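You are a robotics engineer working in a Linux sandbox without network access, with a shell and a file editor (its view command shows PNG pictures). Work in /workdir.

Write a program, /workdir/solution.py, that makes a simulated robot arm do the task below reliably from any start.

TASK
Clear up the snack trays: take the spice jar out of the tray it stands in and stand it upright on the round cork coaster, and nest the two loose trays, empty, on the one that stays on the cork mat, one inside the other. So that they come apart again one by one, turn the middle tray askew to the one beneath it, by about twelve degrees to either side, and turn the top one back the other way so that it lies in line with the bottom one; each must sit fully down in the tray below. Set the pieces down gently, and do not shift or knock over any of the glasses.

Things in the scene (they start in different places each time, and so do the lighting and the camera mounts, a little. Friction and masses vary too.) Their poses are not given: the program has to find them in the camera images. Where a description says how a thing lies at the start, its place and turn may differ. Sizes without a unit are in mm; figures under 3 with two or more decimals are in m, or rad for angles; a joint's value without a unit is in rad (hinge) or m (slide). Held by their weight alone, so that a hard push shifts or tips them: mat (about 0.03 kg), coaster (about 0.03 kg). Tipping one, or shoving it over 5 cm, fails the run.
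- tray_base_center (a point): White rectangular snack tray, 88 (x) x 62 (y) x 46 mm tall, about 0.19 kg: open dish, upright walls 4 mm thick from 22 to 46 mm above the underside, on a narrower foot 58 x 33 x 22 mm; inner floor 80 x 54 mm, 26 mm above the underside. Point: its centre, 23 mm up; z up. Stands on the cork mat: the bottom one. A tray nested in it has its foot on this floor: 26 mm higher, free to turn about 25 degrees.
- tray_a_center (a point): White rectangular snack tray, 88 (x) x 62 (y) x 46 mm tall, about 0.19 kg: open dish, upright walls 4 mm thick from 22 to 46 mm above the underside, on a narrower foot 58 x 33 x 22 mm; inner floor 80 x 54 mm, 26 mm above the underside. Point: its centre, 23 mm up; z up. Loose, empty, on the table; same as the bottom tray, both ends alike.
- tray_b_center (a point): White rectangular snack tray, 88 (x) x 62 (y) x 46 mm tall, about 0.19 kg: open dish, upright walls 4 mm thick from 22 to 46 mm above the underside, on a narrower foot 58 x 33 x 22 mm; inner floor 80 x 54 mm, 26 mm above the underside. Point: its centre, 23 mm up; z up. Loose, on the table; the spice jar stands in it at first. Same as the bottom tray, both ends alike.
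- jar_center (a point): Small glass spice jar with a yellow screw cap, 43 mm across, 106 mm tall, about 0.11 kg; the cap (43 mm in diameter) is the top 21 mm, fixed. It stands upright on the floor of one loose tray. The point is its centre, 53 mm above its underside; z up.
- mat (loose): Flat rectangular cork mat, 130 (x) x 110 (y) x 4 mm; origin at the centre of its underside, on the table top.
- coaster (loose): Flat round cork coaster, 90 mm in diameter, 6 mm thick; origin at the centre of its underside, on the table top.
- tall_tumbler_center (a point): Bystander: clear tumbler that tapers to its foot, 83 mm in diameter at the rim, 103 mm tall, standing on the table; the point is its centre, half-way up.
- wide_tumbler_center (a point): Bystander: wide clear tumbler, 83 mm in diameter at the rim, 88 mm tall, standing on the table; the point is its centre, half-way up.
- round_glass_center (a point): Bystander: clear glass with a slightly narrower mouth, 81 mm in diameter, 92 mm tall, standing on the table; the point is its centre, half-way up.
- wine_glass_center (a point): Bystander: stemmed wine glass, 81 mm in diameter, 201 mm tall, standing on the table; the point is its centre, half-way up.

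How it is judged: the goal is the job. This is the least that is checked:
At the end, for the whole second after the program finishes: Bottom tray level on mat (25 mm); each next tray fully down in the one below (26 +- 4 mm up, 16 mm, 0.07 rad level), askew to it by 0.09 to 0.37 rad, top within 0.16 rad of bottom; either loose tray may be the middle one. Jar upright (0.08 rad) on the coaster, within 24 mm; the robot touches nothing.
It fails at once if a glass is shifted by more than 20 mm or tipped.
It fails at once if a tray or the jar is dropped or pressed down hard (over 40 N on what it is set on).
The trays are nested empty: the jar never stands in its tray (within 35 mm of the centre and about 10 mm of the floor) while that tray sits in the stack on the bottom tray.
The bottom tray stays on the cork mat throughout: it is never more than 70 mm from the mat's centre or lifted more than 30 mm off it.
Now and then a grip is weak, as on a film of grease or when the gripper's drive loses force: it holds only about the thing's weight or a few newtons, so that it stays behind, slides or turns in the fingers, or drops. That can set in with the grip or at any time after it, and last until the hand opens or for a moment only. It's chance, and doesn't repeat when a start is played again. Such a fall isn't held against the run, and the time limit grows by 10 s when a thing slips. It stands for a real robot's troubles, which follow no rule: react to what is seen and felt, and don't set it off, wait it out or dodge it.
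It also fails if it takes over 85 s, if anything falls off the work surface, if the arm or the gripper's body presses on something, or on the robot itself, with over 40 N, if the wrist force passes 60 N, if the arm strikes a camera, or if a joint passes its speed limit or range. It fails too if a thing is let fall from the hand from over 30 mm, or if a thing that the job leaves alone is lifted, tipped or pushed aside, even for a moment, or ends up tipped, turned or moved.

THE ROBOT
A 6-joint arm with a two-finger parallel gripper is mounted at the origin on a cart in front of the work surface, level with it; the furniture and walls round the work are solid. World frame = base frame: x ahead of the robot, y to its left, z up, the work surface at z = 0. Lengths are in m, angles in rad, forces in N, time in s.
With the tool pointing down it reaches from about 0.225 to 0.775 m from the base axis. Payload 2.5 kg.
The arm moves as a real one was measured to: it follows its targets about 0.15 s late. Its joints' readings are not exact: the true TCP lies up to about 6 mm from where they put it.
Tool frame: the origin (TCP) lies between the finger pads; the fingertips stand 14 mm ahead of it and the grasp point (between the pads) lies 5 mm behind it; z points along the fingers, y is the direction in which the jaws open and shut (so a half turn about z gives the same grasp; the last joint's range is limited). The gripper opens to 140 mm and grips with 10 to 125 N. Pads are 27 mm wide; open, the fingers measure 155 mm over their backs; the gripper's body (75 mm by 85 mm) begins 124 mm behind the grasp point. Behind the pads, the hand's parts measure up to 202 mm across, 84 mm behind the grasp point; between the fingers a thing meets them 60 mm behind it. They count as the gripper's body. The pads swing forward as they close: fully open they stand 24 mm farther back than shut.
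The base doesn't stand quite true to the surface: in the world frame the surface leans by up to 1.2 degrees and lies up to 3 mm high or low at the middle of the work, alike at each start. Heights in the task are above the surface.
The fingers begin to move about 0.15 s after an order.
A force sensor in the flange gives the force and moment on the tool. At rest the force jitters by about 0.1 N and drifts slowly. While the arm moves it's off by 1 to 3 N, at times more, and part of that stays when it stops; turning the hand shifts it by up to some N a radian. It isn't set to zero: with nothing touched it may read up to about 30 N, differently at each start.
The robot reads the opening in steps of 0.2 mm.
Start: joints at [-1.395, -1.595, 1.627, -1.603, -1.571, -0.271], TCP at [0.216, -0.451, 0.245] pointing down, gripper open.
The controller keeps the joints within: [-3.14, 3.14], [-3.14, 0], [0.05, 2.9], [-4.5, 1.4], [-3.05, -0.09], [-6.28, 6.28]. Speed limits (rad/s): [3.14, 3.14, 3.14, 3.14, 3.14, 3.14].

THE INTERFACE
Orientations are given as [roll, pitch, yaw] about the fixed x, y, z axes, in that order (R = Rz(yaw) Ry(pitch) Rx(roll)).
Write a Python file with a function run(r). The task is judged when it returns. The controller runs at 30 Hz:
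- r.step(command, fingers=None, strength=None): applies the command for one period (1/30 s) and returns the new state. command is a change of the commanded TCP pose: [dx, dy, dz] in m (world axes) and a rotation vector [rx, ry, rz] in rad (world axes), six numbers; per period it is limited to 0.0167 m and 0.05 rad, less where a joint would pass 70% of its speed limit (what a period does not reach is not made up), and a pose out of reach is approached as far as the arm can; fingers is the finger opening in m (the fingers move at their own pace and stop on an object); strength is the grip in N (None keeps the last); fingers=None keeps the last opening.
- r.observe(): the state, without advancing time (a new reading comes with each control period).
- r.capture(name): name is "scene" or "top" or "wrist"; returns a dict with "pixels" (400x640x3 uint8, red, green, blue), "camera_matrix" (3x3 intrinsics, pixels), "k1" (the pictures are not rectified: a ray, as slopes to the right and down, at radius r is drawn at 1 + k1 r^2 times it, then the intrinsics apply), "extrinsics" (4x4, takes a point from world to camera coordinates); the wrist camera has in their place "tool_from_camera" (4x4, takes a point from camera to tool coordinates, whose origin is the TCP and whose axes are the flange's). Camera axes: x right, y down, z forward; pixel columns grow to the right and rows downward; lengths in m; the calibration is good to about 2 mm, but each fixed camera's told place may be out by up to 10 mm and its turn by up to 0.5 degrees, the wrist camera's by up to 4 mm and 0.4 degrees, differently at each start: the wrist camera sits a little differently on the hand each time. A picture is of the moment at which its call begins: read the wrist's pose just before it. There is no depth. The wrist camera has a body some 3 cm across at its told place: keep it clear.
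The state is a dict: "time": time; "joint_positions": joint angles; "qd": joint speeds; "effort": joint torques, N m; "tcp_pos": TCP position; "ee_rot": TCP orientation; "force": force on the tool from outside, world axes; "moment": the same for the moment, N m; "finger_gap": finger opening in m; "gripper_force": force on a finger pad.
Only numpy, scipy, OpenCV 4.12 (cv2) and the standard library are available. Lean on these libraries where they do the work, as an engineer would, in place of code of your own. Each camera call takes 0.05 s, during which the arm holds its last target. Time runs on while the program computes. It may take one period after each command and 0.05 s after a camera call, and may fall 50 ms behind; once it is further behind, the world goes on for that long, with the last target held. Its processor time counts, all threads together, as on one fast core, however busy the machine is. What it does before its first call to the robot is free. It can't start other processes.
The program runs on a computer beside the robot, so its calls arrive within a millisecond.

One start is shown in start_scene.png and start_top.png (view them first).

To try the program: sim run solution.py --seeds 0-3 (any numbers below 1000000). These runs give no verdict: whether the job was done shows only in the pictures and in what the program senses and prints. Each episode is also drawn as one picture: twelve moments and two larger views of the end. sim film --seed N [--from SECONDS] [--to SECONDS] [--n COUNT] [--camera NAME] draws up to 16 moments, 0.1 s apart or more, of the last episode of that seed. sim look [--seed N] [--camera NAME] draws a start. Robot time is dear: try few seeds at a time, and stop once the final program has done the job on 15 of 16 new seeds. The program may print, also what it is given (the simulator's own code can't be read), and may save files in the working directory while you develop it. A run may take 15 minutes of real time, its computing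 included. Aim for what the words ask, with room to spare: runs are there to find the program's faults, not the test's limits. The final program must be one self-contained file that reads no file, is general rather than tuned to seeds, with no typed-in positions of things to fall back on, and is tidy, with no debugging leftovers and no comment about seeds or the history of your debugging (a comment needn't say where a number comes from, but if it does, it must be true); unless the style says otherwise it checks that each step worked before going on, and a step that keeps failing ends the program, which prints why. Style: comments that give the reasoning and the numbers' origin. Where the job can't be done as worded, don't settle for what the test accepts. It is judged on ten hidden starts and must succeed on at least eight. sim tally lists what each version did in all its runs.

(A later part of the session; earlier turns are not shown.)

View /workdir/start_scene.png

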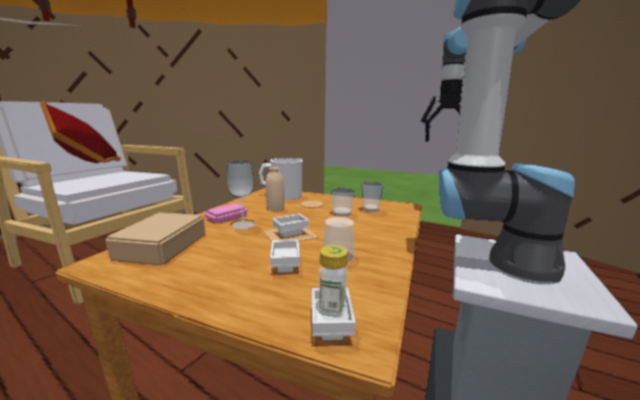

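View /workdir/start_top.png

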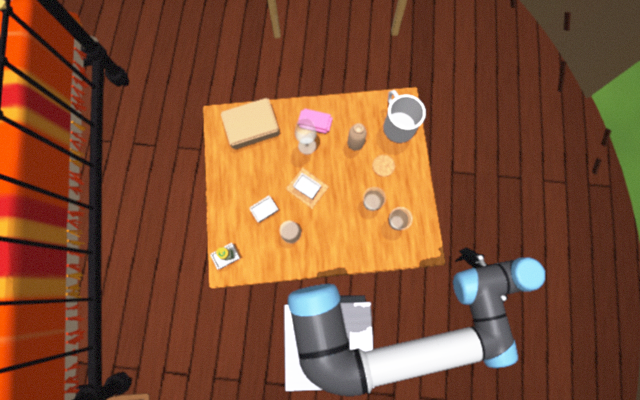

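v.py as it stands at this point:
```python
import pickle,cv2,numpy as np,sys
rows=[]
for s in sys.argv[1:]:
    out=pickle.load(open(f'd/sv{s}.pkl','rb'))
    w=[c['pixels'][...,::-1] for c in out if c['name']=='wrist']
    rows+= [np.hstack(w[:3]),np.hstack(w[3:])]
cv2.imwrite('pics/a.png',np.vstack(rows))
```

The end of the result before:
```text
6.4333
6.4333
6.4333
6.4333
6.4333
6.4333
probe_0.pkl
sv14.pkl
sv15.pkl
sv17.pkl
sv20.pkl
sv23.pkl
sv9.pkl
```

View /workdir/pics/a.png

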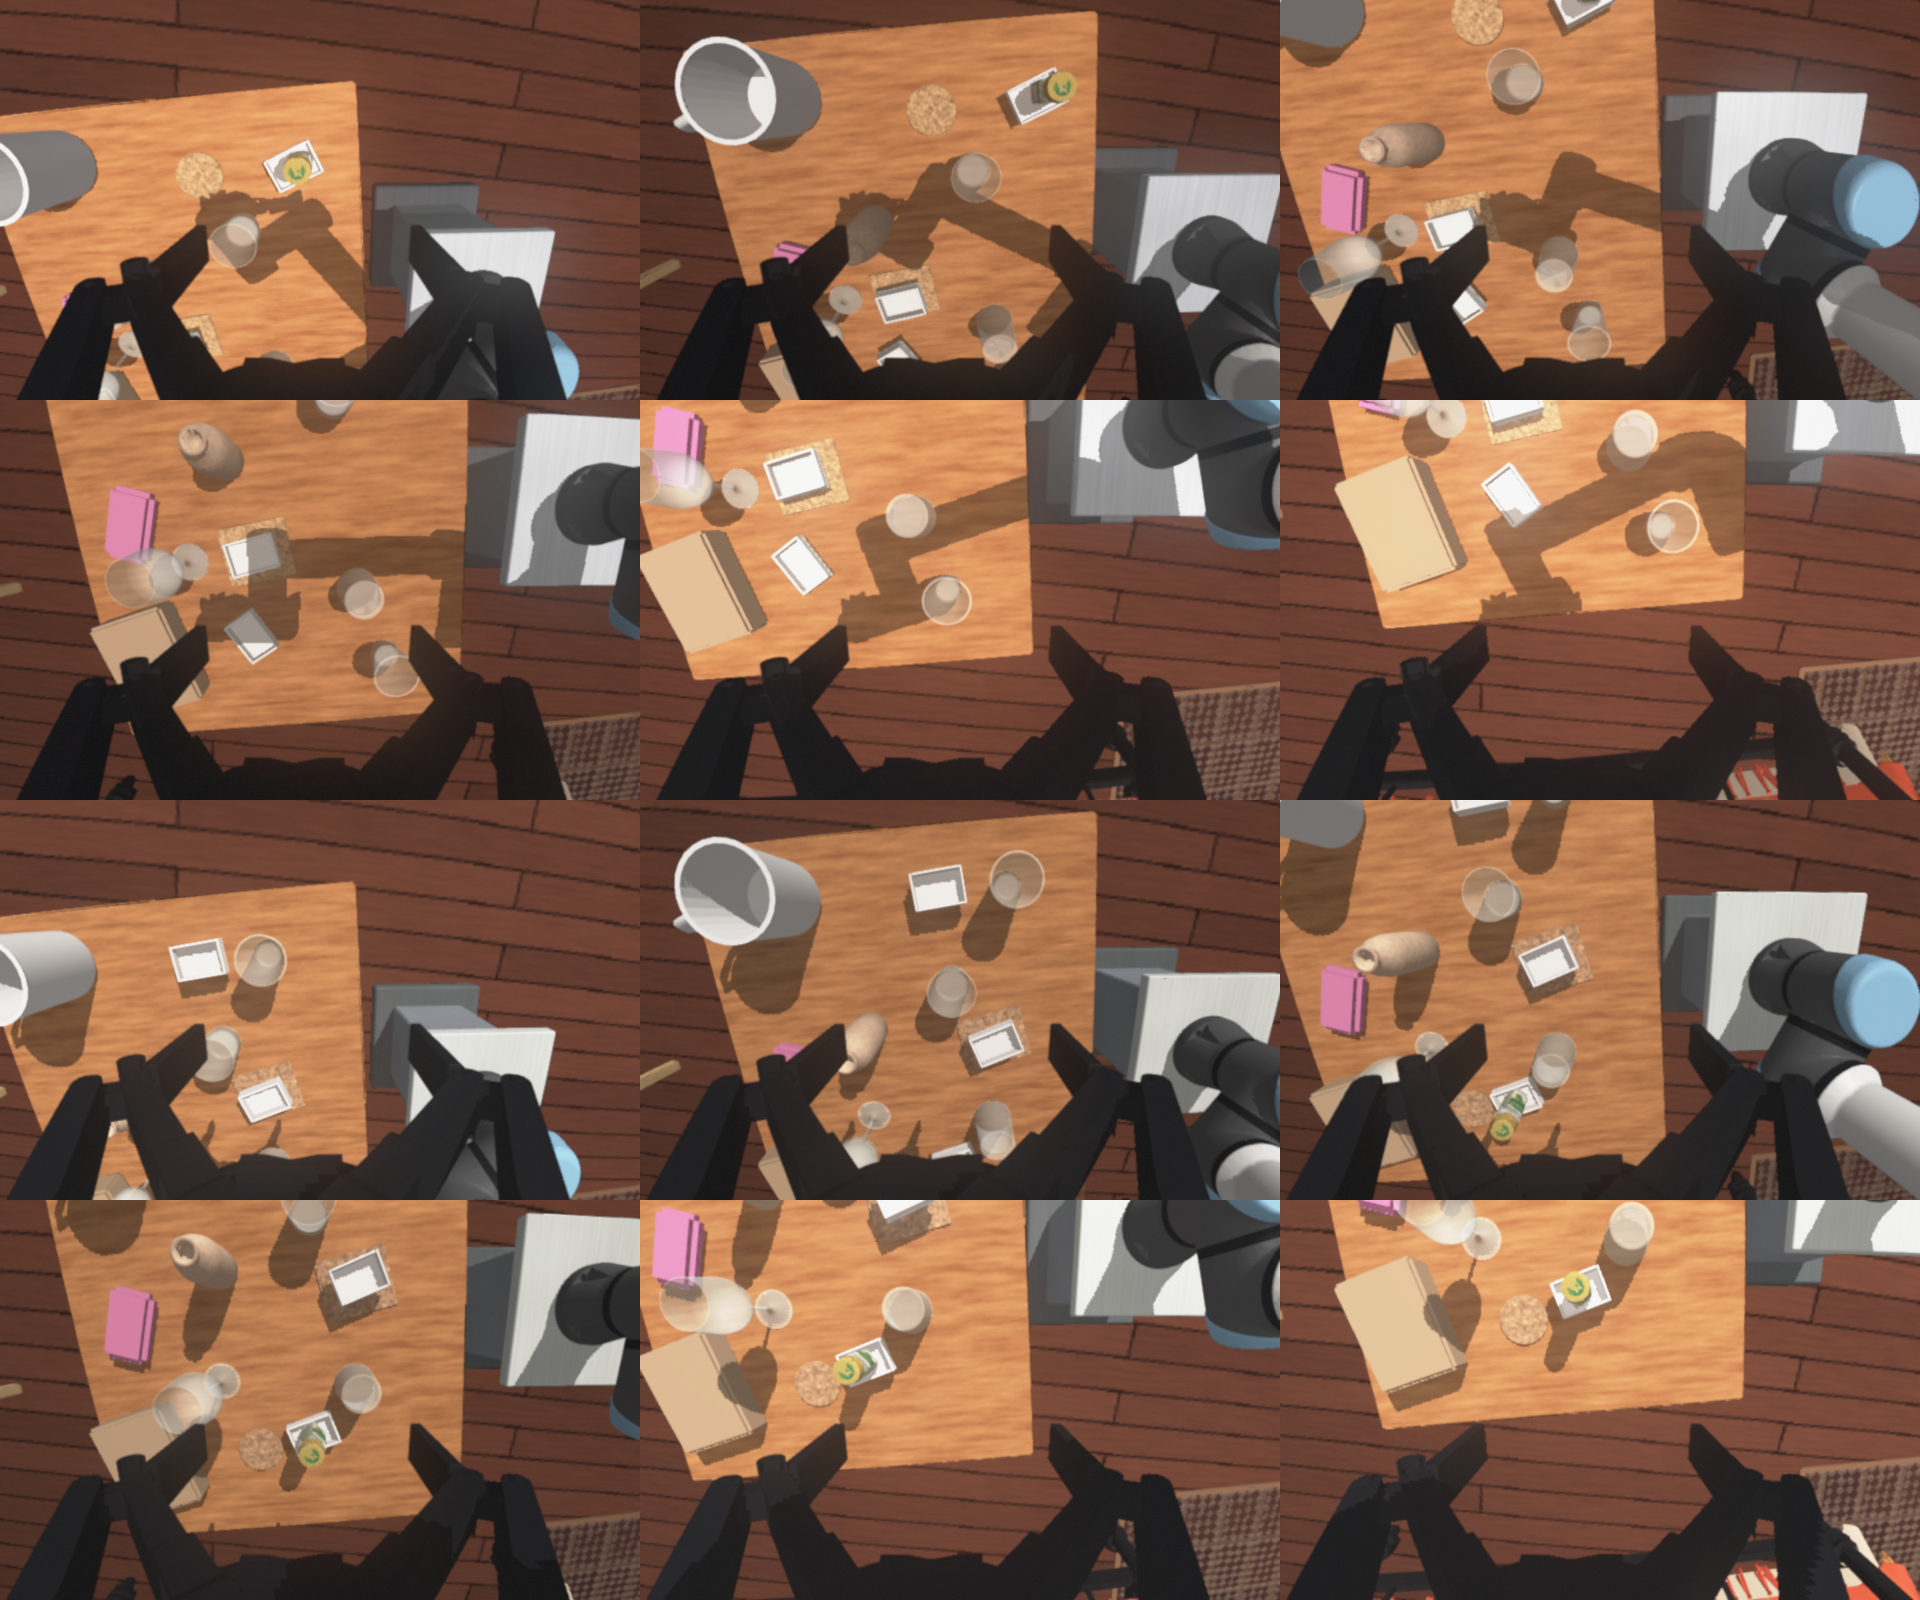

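```bash
cd /workdir; cat > v.py <<'E'
import pickle,cv2,numpy as np,sys
rows=[]
for s,i in ((14,3),(20,2),(23,1),(17,4)):
    out=pickle.load(open(f'd/sv{s}.pkl','rb'))
    w=[c['pixels'] for c in out if c['name']=='wrist'][i]
    f=cv2.GaussianBlur(w.astype(np.float32),(0,0),0.7)+1
    r,g,b=cv2.split(f)
    pale=b/r
    yel=(g-b)/(r-b+10)
    cm=lambda x,a,b:cv2.applyColorMap((np.clip((x-a)/(b-a),0,1)*255).astype(np.uint8),cv2.COLORMAP_TURBO)
    rows.append(np.hstack([w[...,::-1],cm(pale,0.3,1.0),cm(yel,0.2,0.8)]))
cv2.imwrite('pics/a.png',np.vstack(rows))
E
python3 v.py
```

View /workdir/pics/a.png

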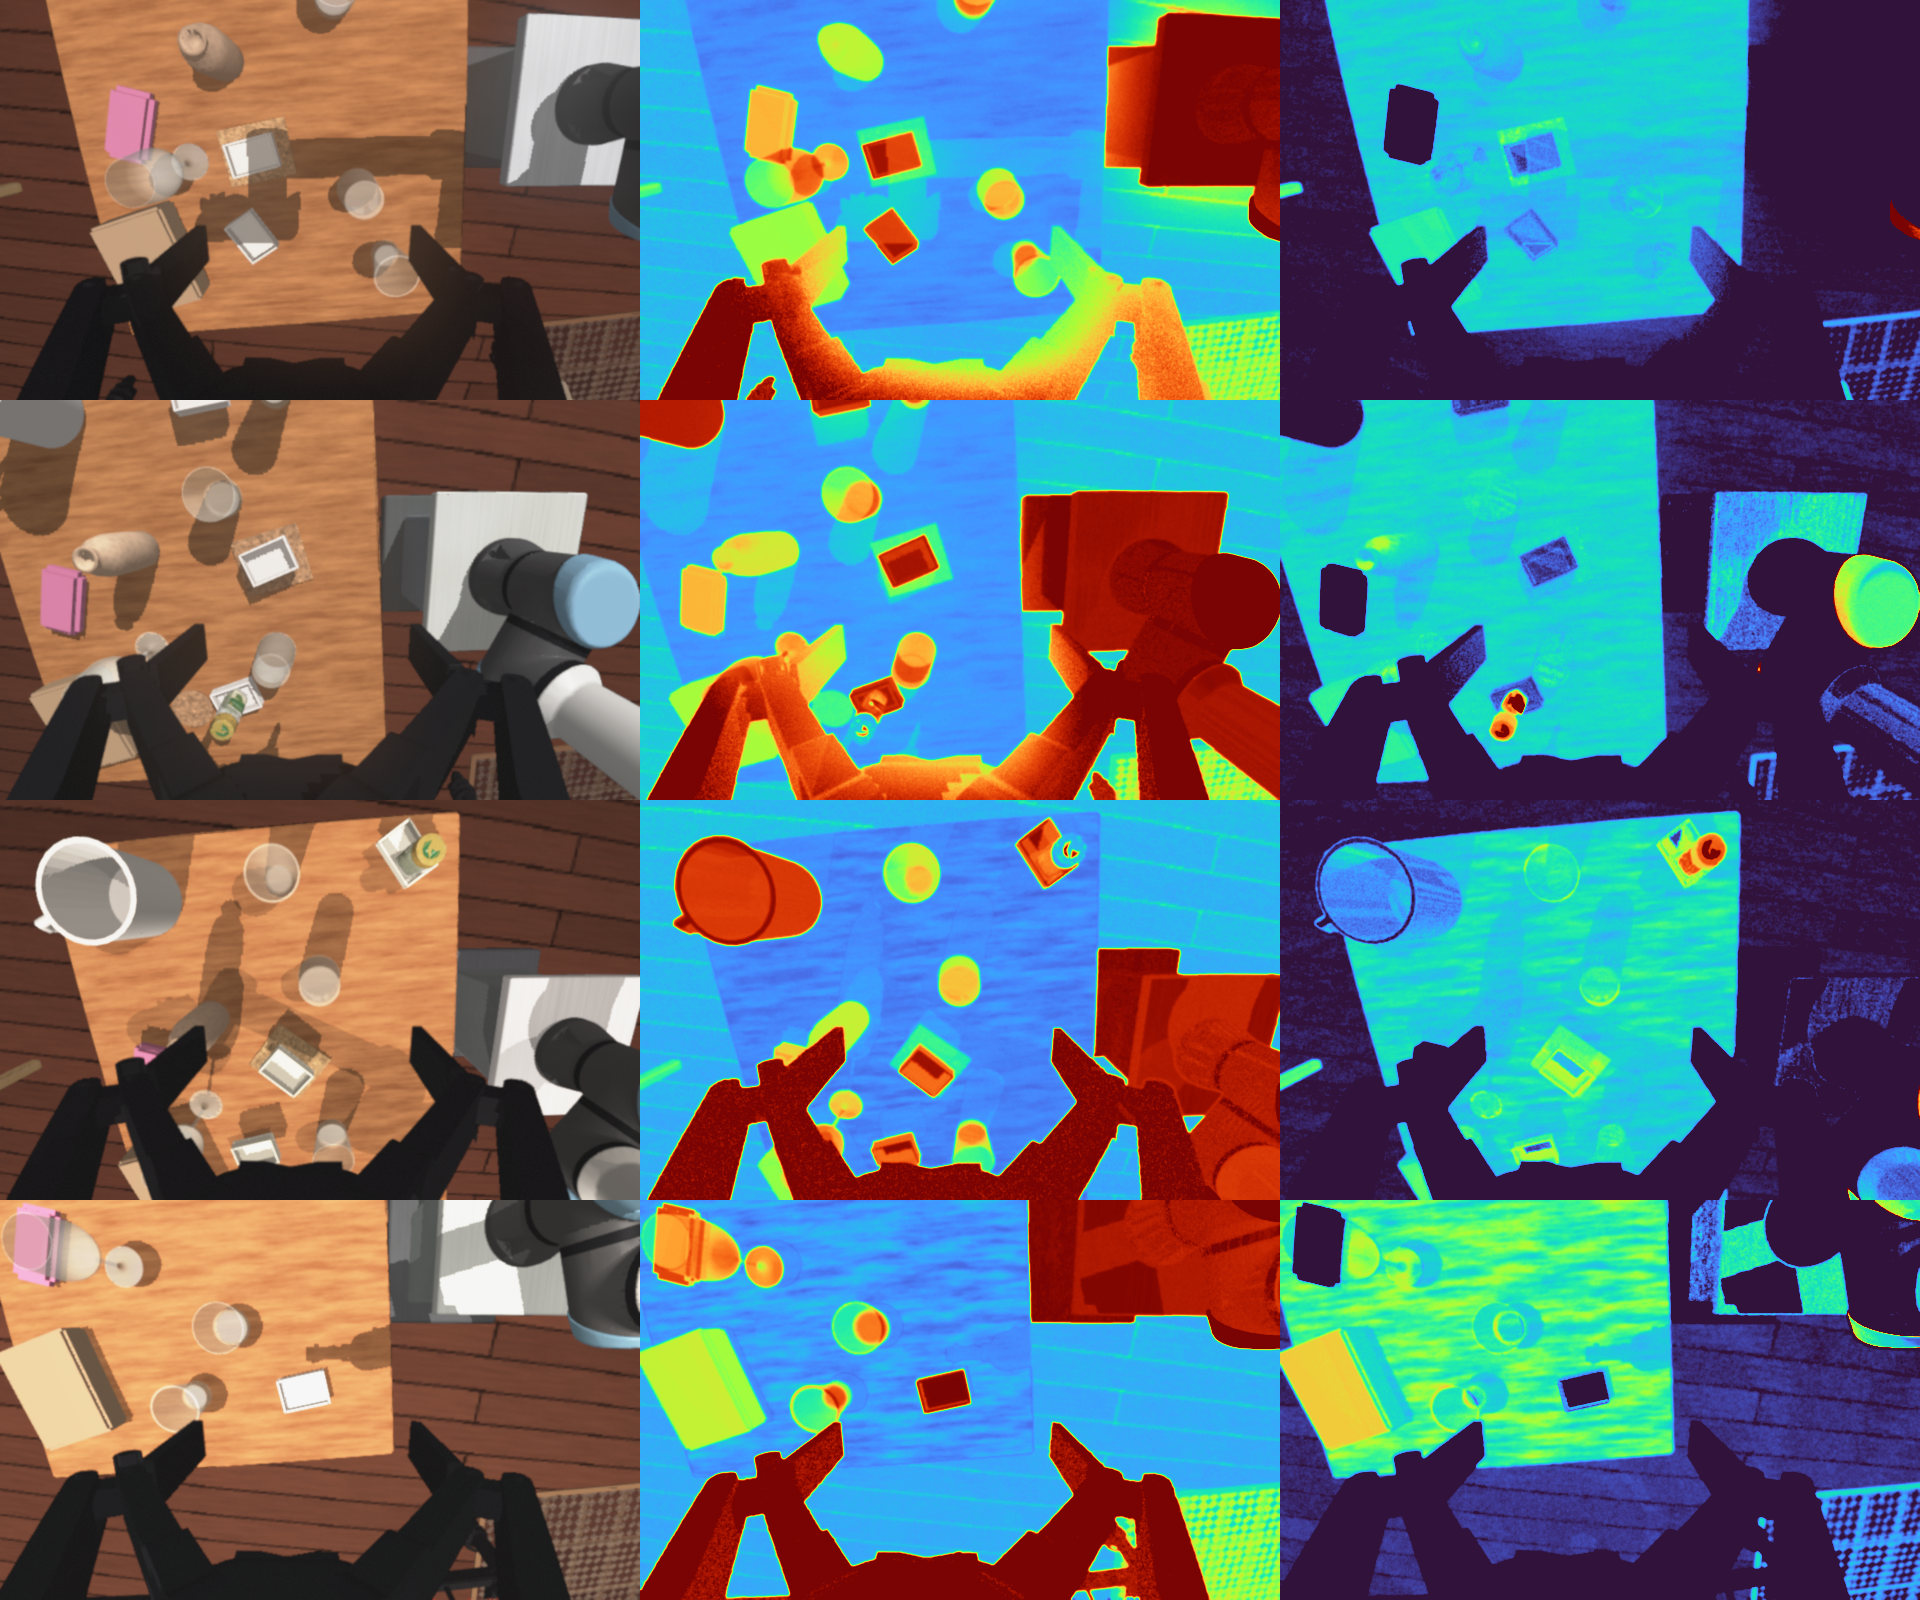

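```bash
cd /workdir; cat > c.py <<'E'
import pickle,cv2,numpy as np,sys,time
from scipy.spatial.transform import Rotation as Rot
class View:
    def __init__(s,c):
        st=c['state'];T=np.eye(4);T[:3,:3]=Rot.from_euler('xyz',st['ee_rot']).as_matrix();T[:3,3]=st['tcp_pos']
        s.T=T@np.array(c['tool_from_camera']);K=np.array(c['camera_matrix'])
        s.P=K@np.linalg.inv(s.T)[:3]
        s.im=cv2.undistort(c['pixels'],K,np.array([c['k1'],0,0,0]))
        r,g,b=cv2.split(cv2.GaussianBlur(s.im.astype(np.float32),(0,0),0.7)+1)
        q=b/r;h=(g-b)/(r-b+10)
        wood=(q<0.55)&(h>0.3)&(h<0.6)&(r>70)
        m=np.median(q[wood]); wood&=q<m+0.07
        R,B=r[wood][::7],b[wood][::7]
        s.pale=q-m; print(round(m,3),np.percentile(R,[2,50,98]).round(),np.percentile(q[wood],[50,99]).round(3),np.median(r[-20:,280:360]).round(),end=' | ')
        s.valid=(r>0.3*np.median(R)); s.yel=(h>0.65)&(q<0.7)
    def ortho(s,a,z,border):
        G=np.array([[0,-C,X1],[-C,0,Y1],[0,0,z],[0,0,1]])
        return cv2.warpPerspective(a,s.P@G,(int(1.0/C),int(0.72/C)),flags=cv2.WARP_INVERSE_MAP|cv2.INTER_LINEAR,borderValue=border)
C=0.003;X1=0.9;Y1=0.5
rows=[]
cm=lambda x,a,b:cv2.applyColorMap((np.clip((x-a)/(b-a),0,1)*255).astype(np.uint8),cv2.COLORMAP_TURBO)
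for sd in (14,20,15,9,23,17):
    V=[View(c) for c in pickle.load(open(f'd/sv{sd}.pkl','rb')) if c['name']=='wrist'];print()
    t=time.time()
    P=[np.where(v.valid,v.pale,1).astype(np.float32) for v in V]
    sl=lambda z:np.min([v.ortho(p,z,1) for v,p in zip(V,P)],0)
    H=np.zeros_like(sl(0))
    for z in np.arange(0.01,0.3,0.01): H[sl(z)>0.06]=z
    print(time.time()-t)
    rows.append(np.hstack([cm(sl(0.005),0,0.3),cm(sl(0.046),0,0.5),cm(sl(0.09),0,0.3),cm(sl(0.15),0,0.3),cm(H,0,0.3)]))
cv2.imwrite('pics/a.png',np.vstack(rows))
E
python3 c.py
```

View /workdir/pics/a.png

```text
0.438 [126. 222. 235.] [0.437 0.49 ] 46.0 | 0.426 [104. 190. 209.] [0.426 0.484] 40.0 | 0.427 [113. 199. 215.] [0.427 0.482] 42.0 | 0.429 [109. 191. 207.] [0.429 0.493] 31.0 | 0.447 [131. 222. 234.] [0.446 0.496] 33.0 | 0.464 [137. 229. 240.] [0.463 0.529] 35.0 | 
0.25995683670043945
0.443 [113. 202. 216.] [0.443 0.505] 46.0 | 0.443 [101. 178. 192.] [0.442 0.507] 41.0 | 0.44 [102. 185. 203.] [0.44  0.503] 42.0 | 0.439 [102. 182. 200.] [0.439 0.501] 30.0 | 0.449 [125. 217. 229.] [0.449 0.505] 34.0 | 0.458 [136. 226. 237.] [0.458 0.51 ] 36.0 | 
0.18723201751708984
0.448 [146. 234. 241.] [0.448 0.495] 50.0 | 0.424 [128. 202. 218.] [0.424 0.473] 39.0 | 0.426 [133. 211. 225.] [0.426 0.478] 40.0 | 0.423 [131. 202. 218.] [0.423 0.468] 28.0 | 0.453 [158. 235. 243.] [0.453 0.503] 27.0 | 0.467 [169. 241. 246.] [0.467 0.527] 29.0 | 
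0.19492363929748535
0.446 [146. 231. 241.] [0.446 0.492] 49.0 | 0.426 [122. 200. 215.] [0.425 0.477] 41.0 | 0.429 [134. 210. 222.] [0.429 0.483] 43.0 | 0.429 [121. 198. 214.] [0.428 0.486] 29.0 | 0.454 [156. 232. 240.] [0.454 0.508] 30.0 | 0.466 [152. 239. 245.] [0.466 0.523] 31.0 | 
0.2318742275238037
0.452 [144. 240. 246.] [0.451 0.509] 32.0 | 0.421 [116. 216. 231.] [0.42  0.466] 26.0 | 0.422 [135. 220. 233.] [0.422 0.464] 27.0 | 0.417 [117. 213. 228.] [0.417 0.46 ] 26.0 | 0.427 [134. 226. 238.] [0.427 0.471] 28.0 | 0.447 [148. 237. 246.] [0.446 0.507] 33.0 | 
0.2309868335723877
0.439 [148. 238. 244.] [0.439 0.486] 27.0 | 0.41 [125. 214. 225.] [0.409 0.456] 23.0 | 0.415 [134. 220. 231.] [0.414 0.461] 24.0 | 0.411 [123. 215. 227.] [0.41  0.447] 23.0 | 0.44 [149. 238. 244.] [0.439 0.484] 28.0 | 0.456 [156. 243. 247.] [0.455 0.512] 30.0 | 
0.1928560733795166
```

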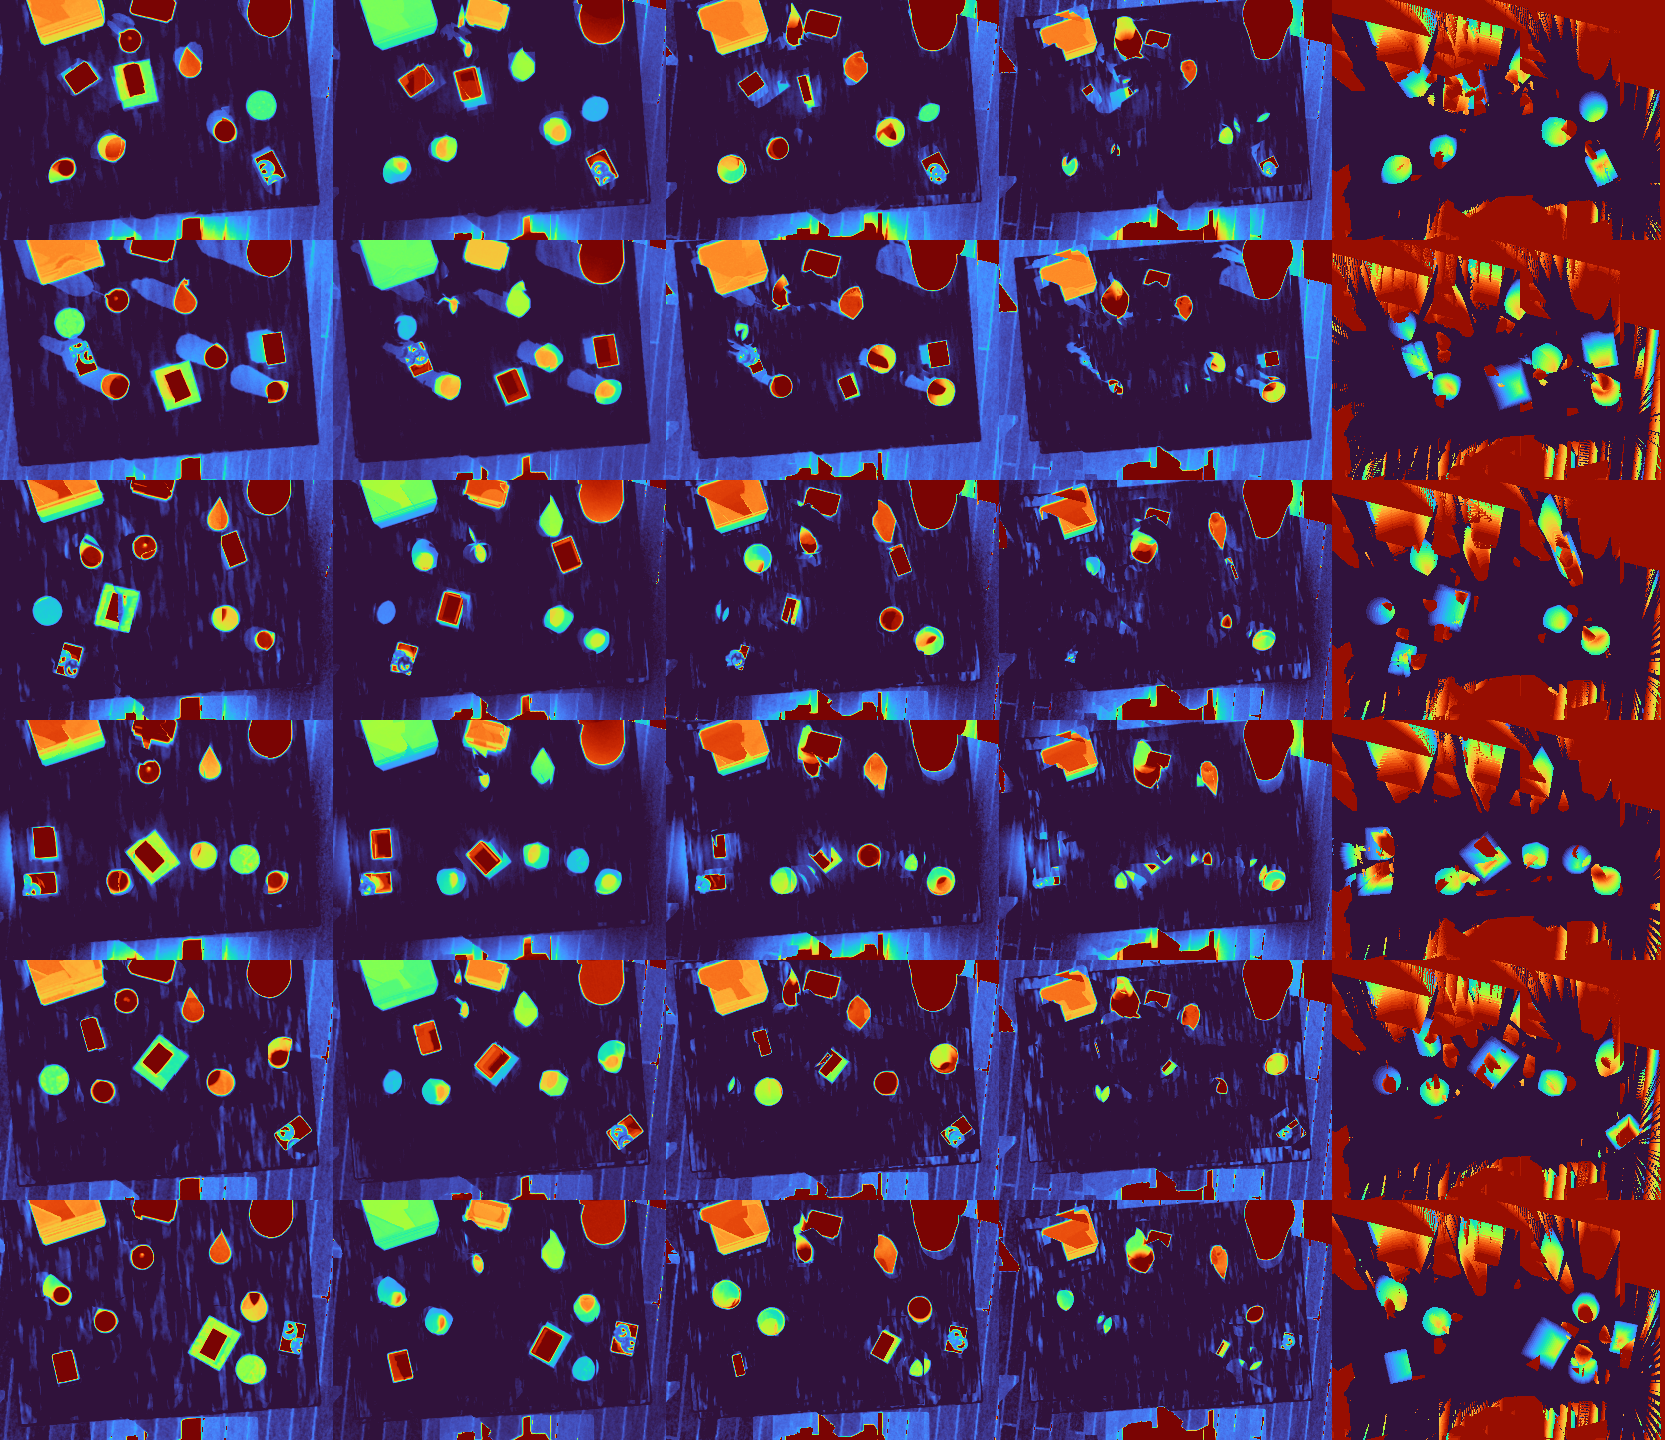

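```bash
cd /workdir; cat > part1.py <<'E'
"""Put the spice jar on the coaster and nest the two loose snack trays on the third.

The wrist camera does all the seeing. A survey from six places finds the pieces and the
bystanders. Each piece is then measured again from close by, and so is the place where it
goes, in the same picture as the piece in the hand: the errors of the camera's mount and of
the joint readings are common to both and cancel. Pieces are set down by feel, and each
move is checked in a new picture and made again if it did not work.

Lengths are in m, angles in rad, forces in N. A pose is [x, y, z, roll, pitch, yaw]. The
pose of a tray or the jar is that of the centre of its top; the pose of the hand is that of
the TCP, with roll and pitch counted from pointing straight down.
"""
import cv2
import numpy as np
from scipy import ndimage, optimize
from scipy.spatial.transform import Rotation

cv2.setNumThreads(1)  # the time of all threads is added up, so more of them gain nothing

# Sizes from the task's description.
TRAY_HALF = np.array([0.044, 0.031])
TRAY_HEIGHT, TRAY_WALL, TRAY_FLOOR = 0.046, 0.004, 0.026
JAR_RADIUS, JAR_HEIGHT, CAP_HEIGHT = 0.0215, 0.106, 0.021
COASTER_RADIUS, COASTER_HEIGHT, MAT_HEIGHT = 0.045, 0.006, 0.004
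GLASS_RADIUS, GLASS_HEIGHT = 0.0415, 0.103  # the largest of the three low glasses
SKEW = np.radians(12)
# Rim radius and height of the low glasses; the round one's mouth was measured in pictures.
GLASS_RIMS = [(0.0415, 0.103), (0.0415, 0.088), (0.034, 0.092)]
# Any other bystander is taken to be somewhat higher than the wine glass (0.201).
TALL = 0.23


class Failure(Exception):
    """The job cannot go on; the text says why."""


# ------------------------------------------------------------------------------ geometry

def matrix(pose):
    """The 4x4 transform of a pose."""
    out = np.eye(4)
    out[:3, :3] = Rotation.from_euler("xyz", pose[3:]).as_matrix()
    out[:3, 3] = pose[:3]
    return out


def pose_of(transform):
    return np.r_[transform[:3, 3], Rotation.from_matrix(transform[:3, :3]).as_euler("xyz")]


def level(x, y, z, yaw=0.0):
    return np.array([x, y, z, 0.0, 0.0, yaw])


def wrap(angle, period=2 * np.pi):
    return (angle + period / 2) % period - period / 2


def apart(a, b):
    """Horizontal distance between two points or poses."""
    return np.hypot(a[0] - b[0], a[1] - b[1])


# Turns the tool frame (z along the fingers) into the hand frame (z up, x to the camera).
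FLIP = np.diag([1.0, -1.0, -1.0, 1.0])


def measured_pose(state):
    tool = matrix(np.r_[state["tcp_pos"], state["ee_rot"]])
    return pose_of(tool @ FLIP)


class Grid:
    """A raster on the xy plane of a pose: rows run along its x, columns along its y."""

    def __init__(self, pose, half_x, half_y, cell):
        self.cell = cell
        rows, cols = round(half_x / cell), round(half_y / cell)
        self.shape = (2 * rows + 1, 2 * cols + 1)
        self.x, self.y = np.mgrid[-rows:rows + 1, -cols:cols + 1] * cell
        self.to_world = matrix(pose) @ [[0, cell, -rows * cell], [cell, 0, -cols * cell],
                                        [0, 0, 0], [0, 0, 1]]

    def point(self, row, col):
        return (self.to_world @ [col, row, 1])[:3]

    def index(self, x, y):
        """Fractional (row, column) of world points."""
        a = self.to_world
        inverse = np.linalg.inv(a[:2, :2])
        dx, dy = x - a[0, 2], y - a[1, 2]
        return inverse[1, 0] * dx + inverse[1, 1] * dy, inverse[0, 0] * dx + inverse[0, 1] * dy

    def distance_to(self, point):
        row, col = self.index(point[0], point[1])
        rows, cols = np.ogrid[:self.shape[0], :self.shape[1]]
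        return np.hypot(rows - row, cols - col) * self.cell

    def peak(self, score):
        """The world point at which a score is highest, and that score."""
        row, col = np.unravel_index(np.argmax(score), score.shape)
        return self.point(row, col), score[row, col]


def disc_shape(radius, cell):
    """Signed distance (negative inside) to a circle, on a raster round it."""
    g = Grid(np.zeros(6), radius + 0.016, radius + 0.016, cell)
    return np.hypot(g.x, g.y) - radius


def tray_shape(yaw, cell):
    """Signed distance to the outline of a tray turned by yaw."""
    g = Grid(np.zeros(6), 0.075, 0.075, cell)
    c, s = np.cos(yaw), np.sin(yaw)
    return np.maximum(abs(c * g.x + s * g.y) - TRAY_HALF[0], abs(c * g.y - s * g.x) - TRAY_HALF[1])


def band(shape, low, high):
    """A kernel that averages over the band between two distances from an outline."""
    inside = ((shape >= low) & (shape < high)).astype(np.float32)
    return inside / inside.sum()


def correlate(image, kernel):
    return cv2.filter2D(image.astype(np.float32), -1, kernel, borderType=cv2.BORDER_REPLICATE)


# -------------------------------------------------------------------------------- vision

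class View:
    """One wrist picture, rectified and reduced to the colour cues used below.

    Blue over red hardly changes with light and shade. Measured in pictures, above the value
    of the wood: wood in shadow up to 0.06, cork 0.07 to 0.2, glass 0.1 to 0.45, trays over 0.4.
    """

    def __init__(self, shot, state):
        self.hand = measured_pose(state)
        camera = matrix(self.hand) @ FLIP @ np.asarray(shot["tool_from_camera"])
        intrinsics = np.asarray(shot["camera_matrix"])
        self.projection = intrinsics @ np.linalg.inv(camera)[:3]
        picture = cv2.undistort(shot["pixels"], intrinsics, np.array([shot["k1"], 0, 0, 0]))
        red, green, blue = cv2.split(cv2.GaussianBlur(picture.astype(np.float32), (0, 0), 0.7) + 1)
        ratio = blue / red
        # 0 for red, 1 for yellow; the 10 keeps grey things from dividing by nothing.
        hue = (green - blue) / (np.maximum(red - blue, 0) + 10)
        wood = (ratio < 0.55) & (hue > 0.3) & (hue < 0.62) & (red > 70)
        if wood.sum() < 2000:
            raise Failure("the wrist camera does not see the table")
        self.wood = wood.astype(np.float32)
        self.pale = ratio - np.median(ratio[wood][::9])
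        self.yellow = ((hue > 0.66) & (ratio < 0.62)).astype(np.float32)
        # The gripper is the only black thing: under a quarter of the wood's brightness.
        lit = np.maximum(red, green) > 0.3 * np.median(red[wood][::9])
        self.seen = cv2.erode(lit.astype(np.float32), np.ones((3, 3)))
        self.blue = blue / 255
        # The jar hides part of its tray, so its cap and green label count as "may be a tray".
        white = np.clip((np.minimum(green, blue) / red - 0.68) / 0.12, 0, 1)
        self.white = np.maximum(white, cv2.dilate((hue > 0.66).astype(np.float32), np.ones((3, 3))))

    def project(self, points):
        p = points @ self.projection[:, :3].T + self.projection[:, 3]
        return p[..., :2] / p[..., 2:]

    def on_plane(self, cue, grid):
        return cv2.warpPerspective(getattr(self, cue), self.projection @ grid.to_world,
                                   grid.shape[::-1], flags=cv2.WARP_INVERSE_MAP | cv2.INTER_LINEAR)

    def sample(self, cue, points):
        pixels = self.project(points).astype(np.float32)
        return cv2.remap(getattr(self, cue), pixels, None, cv2.INTER_LINEAR)


def mean_slice(views, cue, grid):
    """A cue averaged over views on a plane: only what lies in that plane stays sharp."""
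    seen = np.array([v.on_plane("seen", grid) for v in views])
    values = np.array([v.on_plane(cue, grid) for v in views])
    return (seen * values).sum(0) / np.maximum(seen.sum(0), 0.5)


def hull_slice(views, cue, grid):
    """The least of a cue over views: a place is empty if any one view sees through it."""
    return np.min([np.where(v.on_plane("seen", grid) > 0.99, v.on_plane(cue, grid), 1)
                   for v in views], axis=0)


def rim_samples(count=16):
    """Points on the outer and inner edge of a rim, and the directions that lead off the rim."""
    points, normals = [], []
    for axis in (0, 1):
        reach = TRAY_HALF[1 - axis] - 0.007  # short of the corners
        for side in (-1, 1):
            for inset, outward in ((0, 1), (TRAY_WALL, -1)):
                p, n = np.zeros((2, count, 3))
                p[:, axis] = side * (TRAY_HALF[axis] - inset)
                p[:, 1 - axis] = np.linspace(-reach, reach, count)
                n[:, axis] = side * outward
                points.append(p)
                normals.append(n)
    return np.vstack(points), np.vstack(normals)


RIM_POINTS, RIM_NORMALS = rim_samples()


def rim_edges(view, pose, reach):
    """Where the picture gets darker on leaving the rim, within reach of the rim at a pose.

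    The rim faces the light, so it is brighter than the walls, and in blue far brighter
    than wood or cork. Returns the model points, the pixels found and the edges' normals.
    """
    t = matrix(pose)
    points, normals = RIM_POINTS @ t[:3, :3].T + t[:3, 3], RIM_NORMALS @ t[:3, :3].T
    pitch = 0.00025
    offsets = np.arange(-reach, reach + pitch / 2, pitch)
    lines = points[:, None] + offsets[:, None] * normals[:, None]
    profile = view.sample("blue", lines)
    fall = -ndimage.gaussian_filter1d(profile, 2, order=1, mode="nearest") / pitch
    best = fall.argmax(1)
    each = np.arange(len(best))
    # A true edge loses over 3 % of its brightness per mm; noise and shading lose less.
    good = ((fall[each, best] > 30 * profile.max(1)) & (best > 1) & (best < len(offsets) - 2)
            & (view.sample("seen", lines).min(1) > 0.99))
    along = view.project(points + 0.001 * np.cross(t[:3, 2], normals)) - view.project(points)
    across = along[:, ::-1] * [1, -1] / np.linalg.norm(along, axis=1, keepdims=True)
    return RIM_POINTS[good], view.project(lines[each, best])[good], across[good]


def fit_rim(views, start, tilt_spread=0.01):
    """Refine a tray's pose on its rim's edges. Returns it and the share of edges that agree.

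    tilt_spread is how far the tray may plausibly lean from the starting pose.
    """
    pose, agree = start, 0.0
    for reach in (0.004, 0.003, 0.0025):
        edges = [rim_edges(v, pose, reach) for v in views]
        if sum(len(e[0]) for e in edges) < 20:
            return start, 0.0

        def errors(p):
            t = matrix(p)
            misses = [((v.project(model @ t[:3, :3].T + t[:3, 3]) - found) * across).sum(1)
                      for v, (model, found, across) in zip(views, edges)]
            return np.concatenate(misses)

        def residuals(p):
            # Errors in pixels, weighed down where large; weak priors hold what is not seen.
            e = errors(p)
            spread = [0.02, 0.02, 0.01, tilt_spread, tilt_spread, 0.3]
            return np.r_[e / (1 + (e / 0.7) ** 2) ** 0.35, (p - start) / spread]

        pose = optimize.least_squares(residuals, pose, method="lm", max_nfev=60, xtol=1e-4,
                                      x_scale=[0.001] * 3 + [0.02] * 3).x
        agree = (abs(errors(pose)) < 0.8).sum() / len(RIM_POINTS) / len(views)
    return pose, agree


def measure_tray(view, guess, shift=0.015, turn=0.14, tilt_spread=0.01):
    """A tray's pose from one close view, searched round a guess; None if it is not there."""
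    grid = Grid(guess, 0.06 + shift, 0.06 + shift, 0.001)
    brightness = np.log(view.on_plane("blue", grid) + 0.25)
    near = grid.distance_to(guess) <= shift
    found = []
    for yaw in np.arange(-turn, turn + 0.01, 0.035):
        shape = tray_shape(yaw, grid.cell)
        # The rim is a ridge: brighter than the strips on both sides of it.
        ridge = (2 * band(shape, -TRAY_WALL, 0) - band(shape, 0, 0.003)
                 - band(shape, -TRAY_WALL - 0.003, -TRAY_WALL))
        point, score = grid.peak(np.where(near, correlate(brightness, ridge), -np.inf))
        found.append((score, np.r_[point, guess[3:5], guess[5] + yaw]))
    pose, agree = fit_rim([view], max(found, key=lambda f: f[0])[1], tilt_spread)
    return pose if agree > 0.3 else None


def find_disc(image, grid, radius, allowed=True, depth=None):
    """Centre and contrast of the disc that best stands out of an image from its surround."""
    shape = disc_shape(radius, grid.cell)
    kernel = band(shape, -(depth or radius), 0) - band(shape, 0, 0.008)
    return grid.peak(np.where(allowed, correlate(image, kernel), -np.inf))


def find_cap(views, guess, half_x, half_y, cell):
    """The standing jar's pose, from its yellow cap, at the height of a guess; or None."""
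    # A slanting view shows the cap's side too: its outline is centred half-way down the cap.
    grid = Grid(guess - level(0, 0, CAP_HEIGHT / 2), half_x, half_y, cell)
    point, contrast = find_disc(mean_slice(views, "yellow", grid), grid, JAR_RADIUS, depth=0.008)
    return level(point[0], point[1], guess[2]) if contrast > 0.3 else None


def find_coaster(views, grid, allowed=True):
    """The centre of the coaster's top on the plane of a grid, or None."""
    pale = mean_slice(views, "pale", grid)
    cork = np.clip((pale - 0.03) / 0.04, 0, 1) * (pale < 0.24)
    point, contrast = find_disc(cork, grid, COASTER_RADIUS, allowed)
    return level(*point) if contrast > 0.4 else None


def work_area(z, cell=0.003):
    """A level grid over all that the arm can reach in front of it, and a little more."""
    return Grid(level(0.53, 0, z), 0.36, 0.54, cell)


def find_trays(views, allowed, count):
    """The poses of up to count upright trays, best match first."""
    grid = work_area(TRAY_HEIGHT)
    white = hull_slice(views, "white", grid)
    yaws = np.arange(0, np.pi, np.pi / 30)
    shapes = [tray_shape(yaw, grid.cell) for yaw in yaws]
    scores = np.array([correlate(white, band(s, -0.012, 0) - band(s, 0.002, 0.012)) for s in shapes])
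    trays = []
    for _ in range(count):
        best = np.where(allowed, scores.max(0), 0)
        point, score = grid.peak(best)
        if score < 0.5:
            break
        yaw = yaws[scores.reshape(len(yaws), -1)[:, best.argmax()].argmax()]
        trays.append(fit_rim(views, level(*point, yaw))[0] * [1, 1, 1, 0, 0, 1])
        allowed = allowed & (grid.distance_to(point) > 0.06)
    return trays


class Scene:
    """What stands where on the table."""

    def __init__(self, views):
        self.grid = grid = work_area(0.005)
        self.table = self.find_table(views)
        on_table = self.table > 0.01
        trays = find_trays(views, on_table, 3)
        self.jar = find_cap(views, level(0.53, 0, TRAY_FLOOR + JAR_HEIGHT), 0.36, 0.54, 0.003)
        if len(trays) < 3 or self.jar is None:
            raise Failure("the survey did not find three trays and the jar")

        # The bottom tray is the one with cork, not bare wood, all round it.
        footprints = hull_slice(views, "pale", grid)

        def cork_round(tray):
            ring = band(tray_shape(tray[5], grid.cell), 0.006, 0.018)
            row, col = np.round(grid.index(tray[0], tray[1])).astype(int)
            return correlate(np.clip(footprints, 0, 0.1), ring)[row, col]

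        trays.sort(key=cork_round)
        self.stack, self.loose = [trays.pop()], trays

        # The table leans: a plane through the trays' feet, level where they leave it open.
        feet = np.array([t[:3] for t in self.loose + self.stack]) - [0, 0, TRAY_HEIGHT]
        feet[-1, 2] -= MAT_HEIGHT
        self.centre = feet.mean(0)
        d = feet - self.centre
        self.slope = np.linalg.solve(d[:, :2].T @ d[:, :2] + 0.1 ** 2 * np.eye(2), d[:, :2].T @ d[:, 2])
        self.jar[2] += self.ground(self.jar)

        # No two things' centres can be nearer than their radii allow: 0.07 or more.
        free = on_table & (grid.distance_to(self.stack[0]) > 0.08)
        for tray in self.loose:
            free &= grid.distance_to(tray) > 0.06
        self.bystanders = []  # upright cylinders: x, y, radius, height of the top
        for radius, height in GLASS_RIMS:
            plane = work_area(height + self.centre[2])
            pale = np.clip(mean_slice(views, "pale", plane), 0, 0.3)
            solid = correlate(hull_slice(views, "pale", plane) > 0.05, band(disc_shape(radius, plane.cell), -1, 0))
            point, contrast = find_disc(pale, plane, radius, free & (solid > 0.7), depth=0.008)
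            self.dbg = getattr(self, 'dbg', []) + [contrast]
            if contrast < 0.04:
                raise Failure("the survey did not find the three low glasses")
            self.bystanders.append([*point[:2], GLASS_RADIUS, GLASS_HEIGHT + self.ground(point)])
            free &= grid.distance_to(point) > 0.06
        self.coaster = find_coaster(views, grid, free)
        if self.coaster is None:
            raise Failure("the survey did not find the coaster")
        self.coaster[2] = self.ground(self.coaster) + COASTER_HEIGHT
        free &= grid.distance_to(self.coaster) > 0.05

        # Cover every other footprint with discs, 10 mm wider for what overhangs its foot.
        inscribed = ndimage.distance_transform_edt((footprints > 0.1) & on_table) * grid.cell
        while True:
            point, radius = grid.peak(inscribed * free)
            if radius < 0.018:
                break
            self.bystanders.append([*point[:2], radius + 0.01, TALL])
            free &= grid.distance_to(point) > radius

    def find_table(self, views):
        """For each cell of the grid, how far inside the table's edge it lies."""
        wood = (mean_slice(views, "wood", self.grid) > 0.5).astype(np.uint8)
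        wood = cv2.morphologyEx(wood, cv2.MORPH_OPEN, np.ones((5, 5)))
        outlines = cv2.findContours(wood, cv2.RETR_EXTERNAL, cv2.CHAIN_APPROX_SIMPLE)[0]
        top = np.zeros_like(wood)
        cv2.fillConvexPoly(top, cv2.convexHull(max(outlines, key=cv2.contourArea)), 1)
        return ndimage.distance_transform_edt(top) * self.grid.cell

    def ground(self, point):
        """Height of the table under a point (or under arrays of x and y)."""
        return (self.centre[2] + self.slope[0] * (point[0] - self.centre[0])
                + self.slope[1] * (point[1] - self.centre[1]))
E
cat > t1.py <<'E'
import pickle,sys,time,glob
from part1 import *
np.set_printoptions(precision=4,suppress=True,linewidth=150)
ims=[]
for sd in (14,20,15,9,23,17):
    t=time.process_time()
    V=[View(c,c['state']) for c in pickle.load(open(f'd/sv{sd}.pkl','rb')) if c['name']=='wrist']
    t1=time.process_time()
    S=Scene(V); print(sd,round(t1-t,2),round(time.process_time()-t1,2),S.centre,S.slope,np.array(S.dbg)); print(np.array(S.stack+S.loose)[:,[0,1,2,5]].ravel())
    g=work_area(0.05,0.0017)
    im=cv2.applyColorMap((np.clip(hull_slice(V,'pale',g)/0.5,0,1)*255).astype(np.uint8),cv2.COLORMAP_BONE)
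    px=lambda p:tuple(int(round(a)) for a in g.index(p[0],p[1])[::-1])
    for b in S.bystanders: cv2.circle(im,px(b),int(b[2]/g.cell),(0,0,255) if b[3]>0.2 else (255,200,0))
    cv2.circle(im,px(S.coaster),int(.045/g.cell),(0,255,0));cv2.circle(im,px(S.jar),int(.0215/g.cell),(0,255,255))
    for i,t in enumerate(S.stack+S.loose):
        cv2.polylines(im,[np.array([px(matrix(t)@[a*.044,b*.031,0,1]) for a,b in((1,1),(1,-1),(-1,-1),(-1,1))])],True,(255,0,255) if i==0 else (0,255,0))
    ims.append(im[::-1,::-1])
cv2.imwrite('pics/a.png',np.vstack([np.hstack(ims[:3]),np.hstack(ims[3:])]))
E
python3 t1.py
```

View /workdir/pics/a.png

```text
Traceback (most recent call last):
  File "/workdir/t1.py", line 9, in <module>
    S=Scene(V); print(sd,round(t1-t,2),round(time.process_time()-t1,2),S.centre,S.slope,np.array(S.dbg)); print(np.array(S.stack+S.loose)[:,[0,1,2,5]].ravel())
  File "/workdir/part1.py", line 332, in __init__
    raise Failure("the survey did not find three trays and the jar")
part1.Failure: the survey did not find three trays and the jar
```

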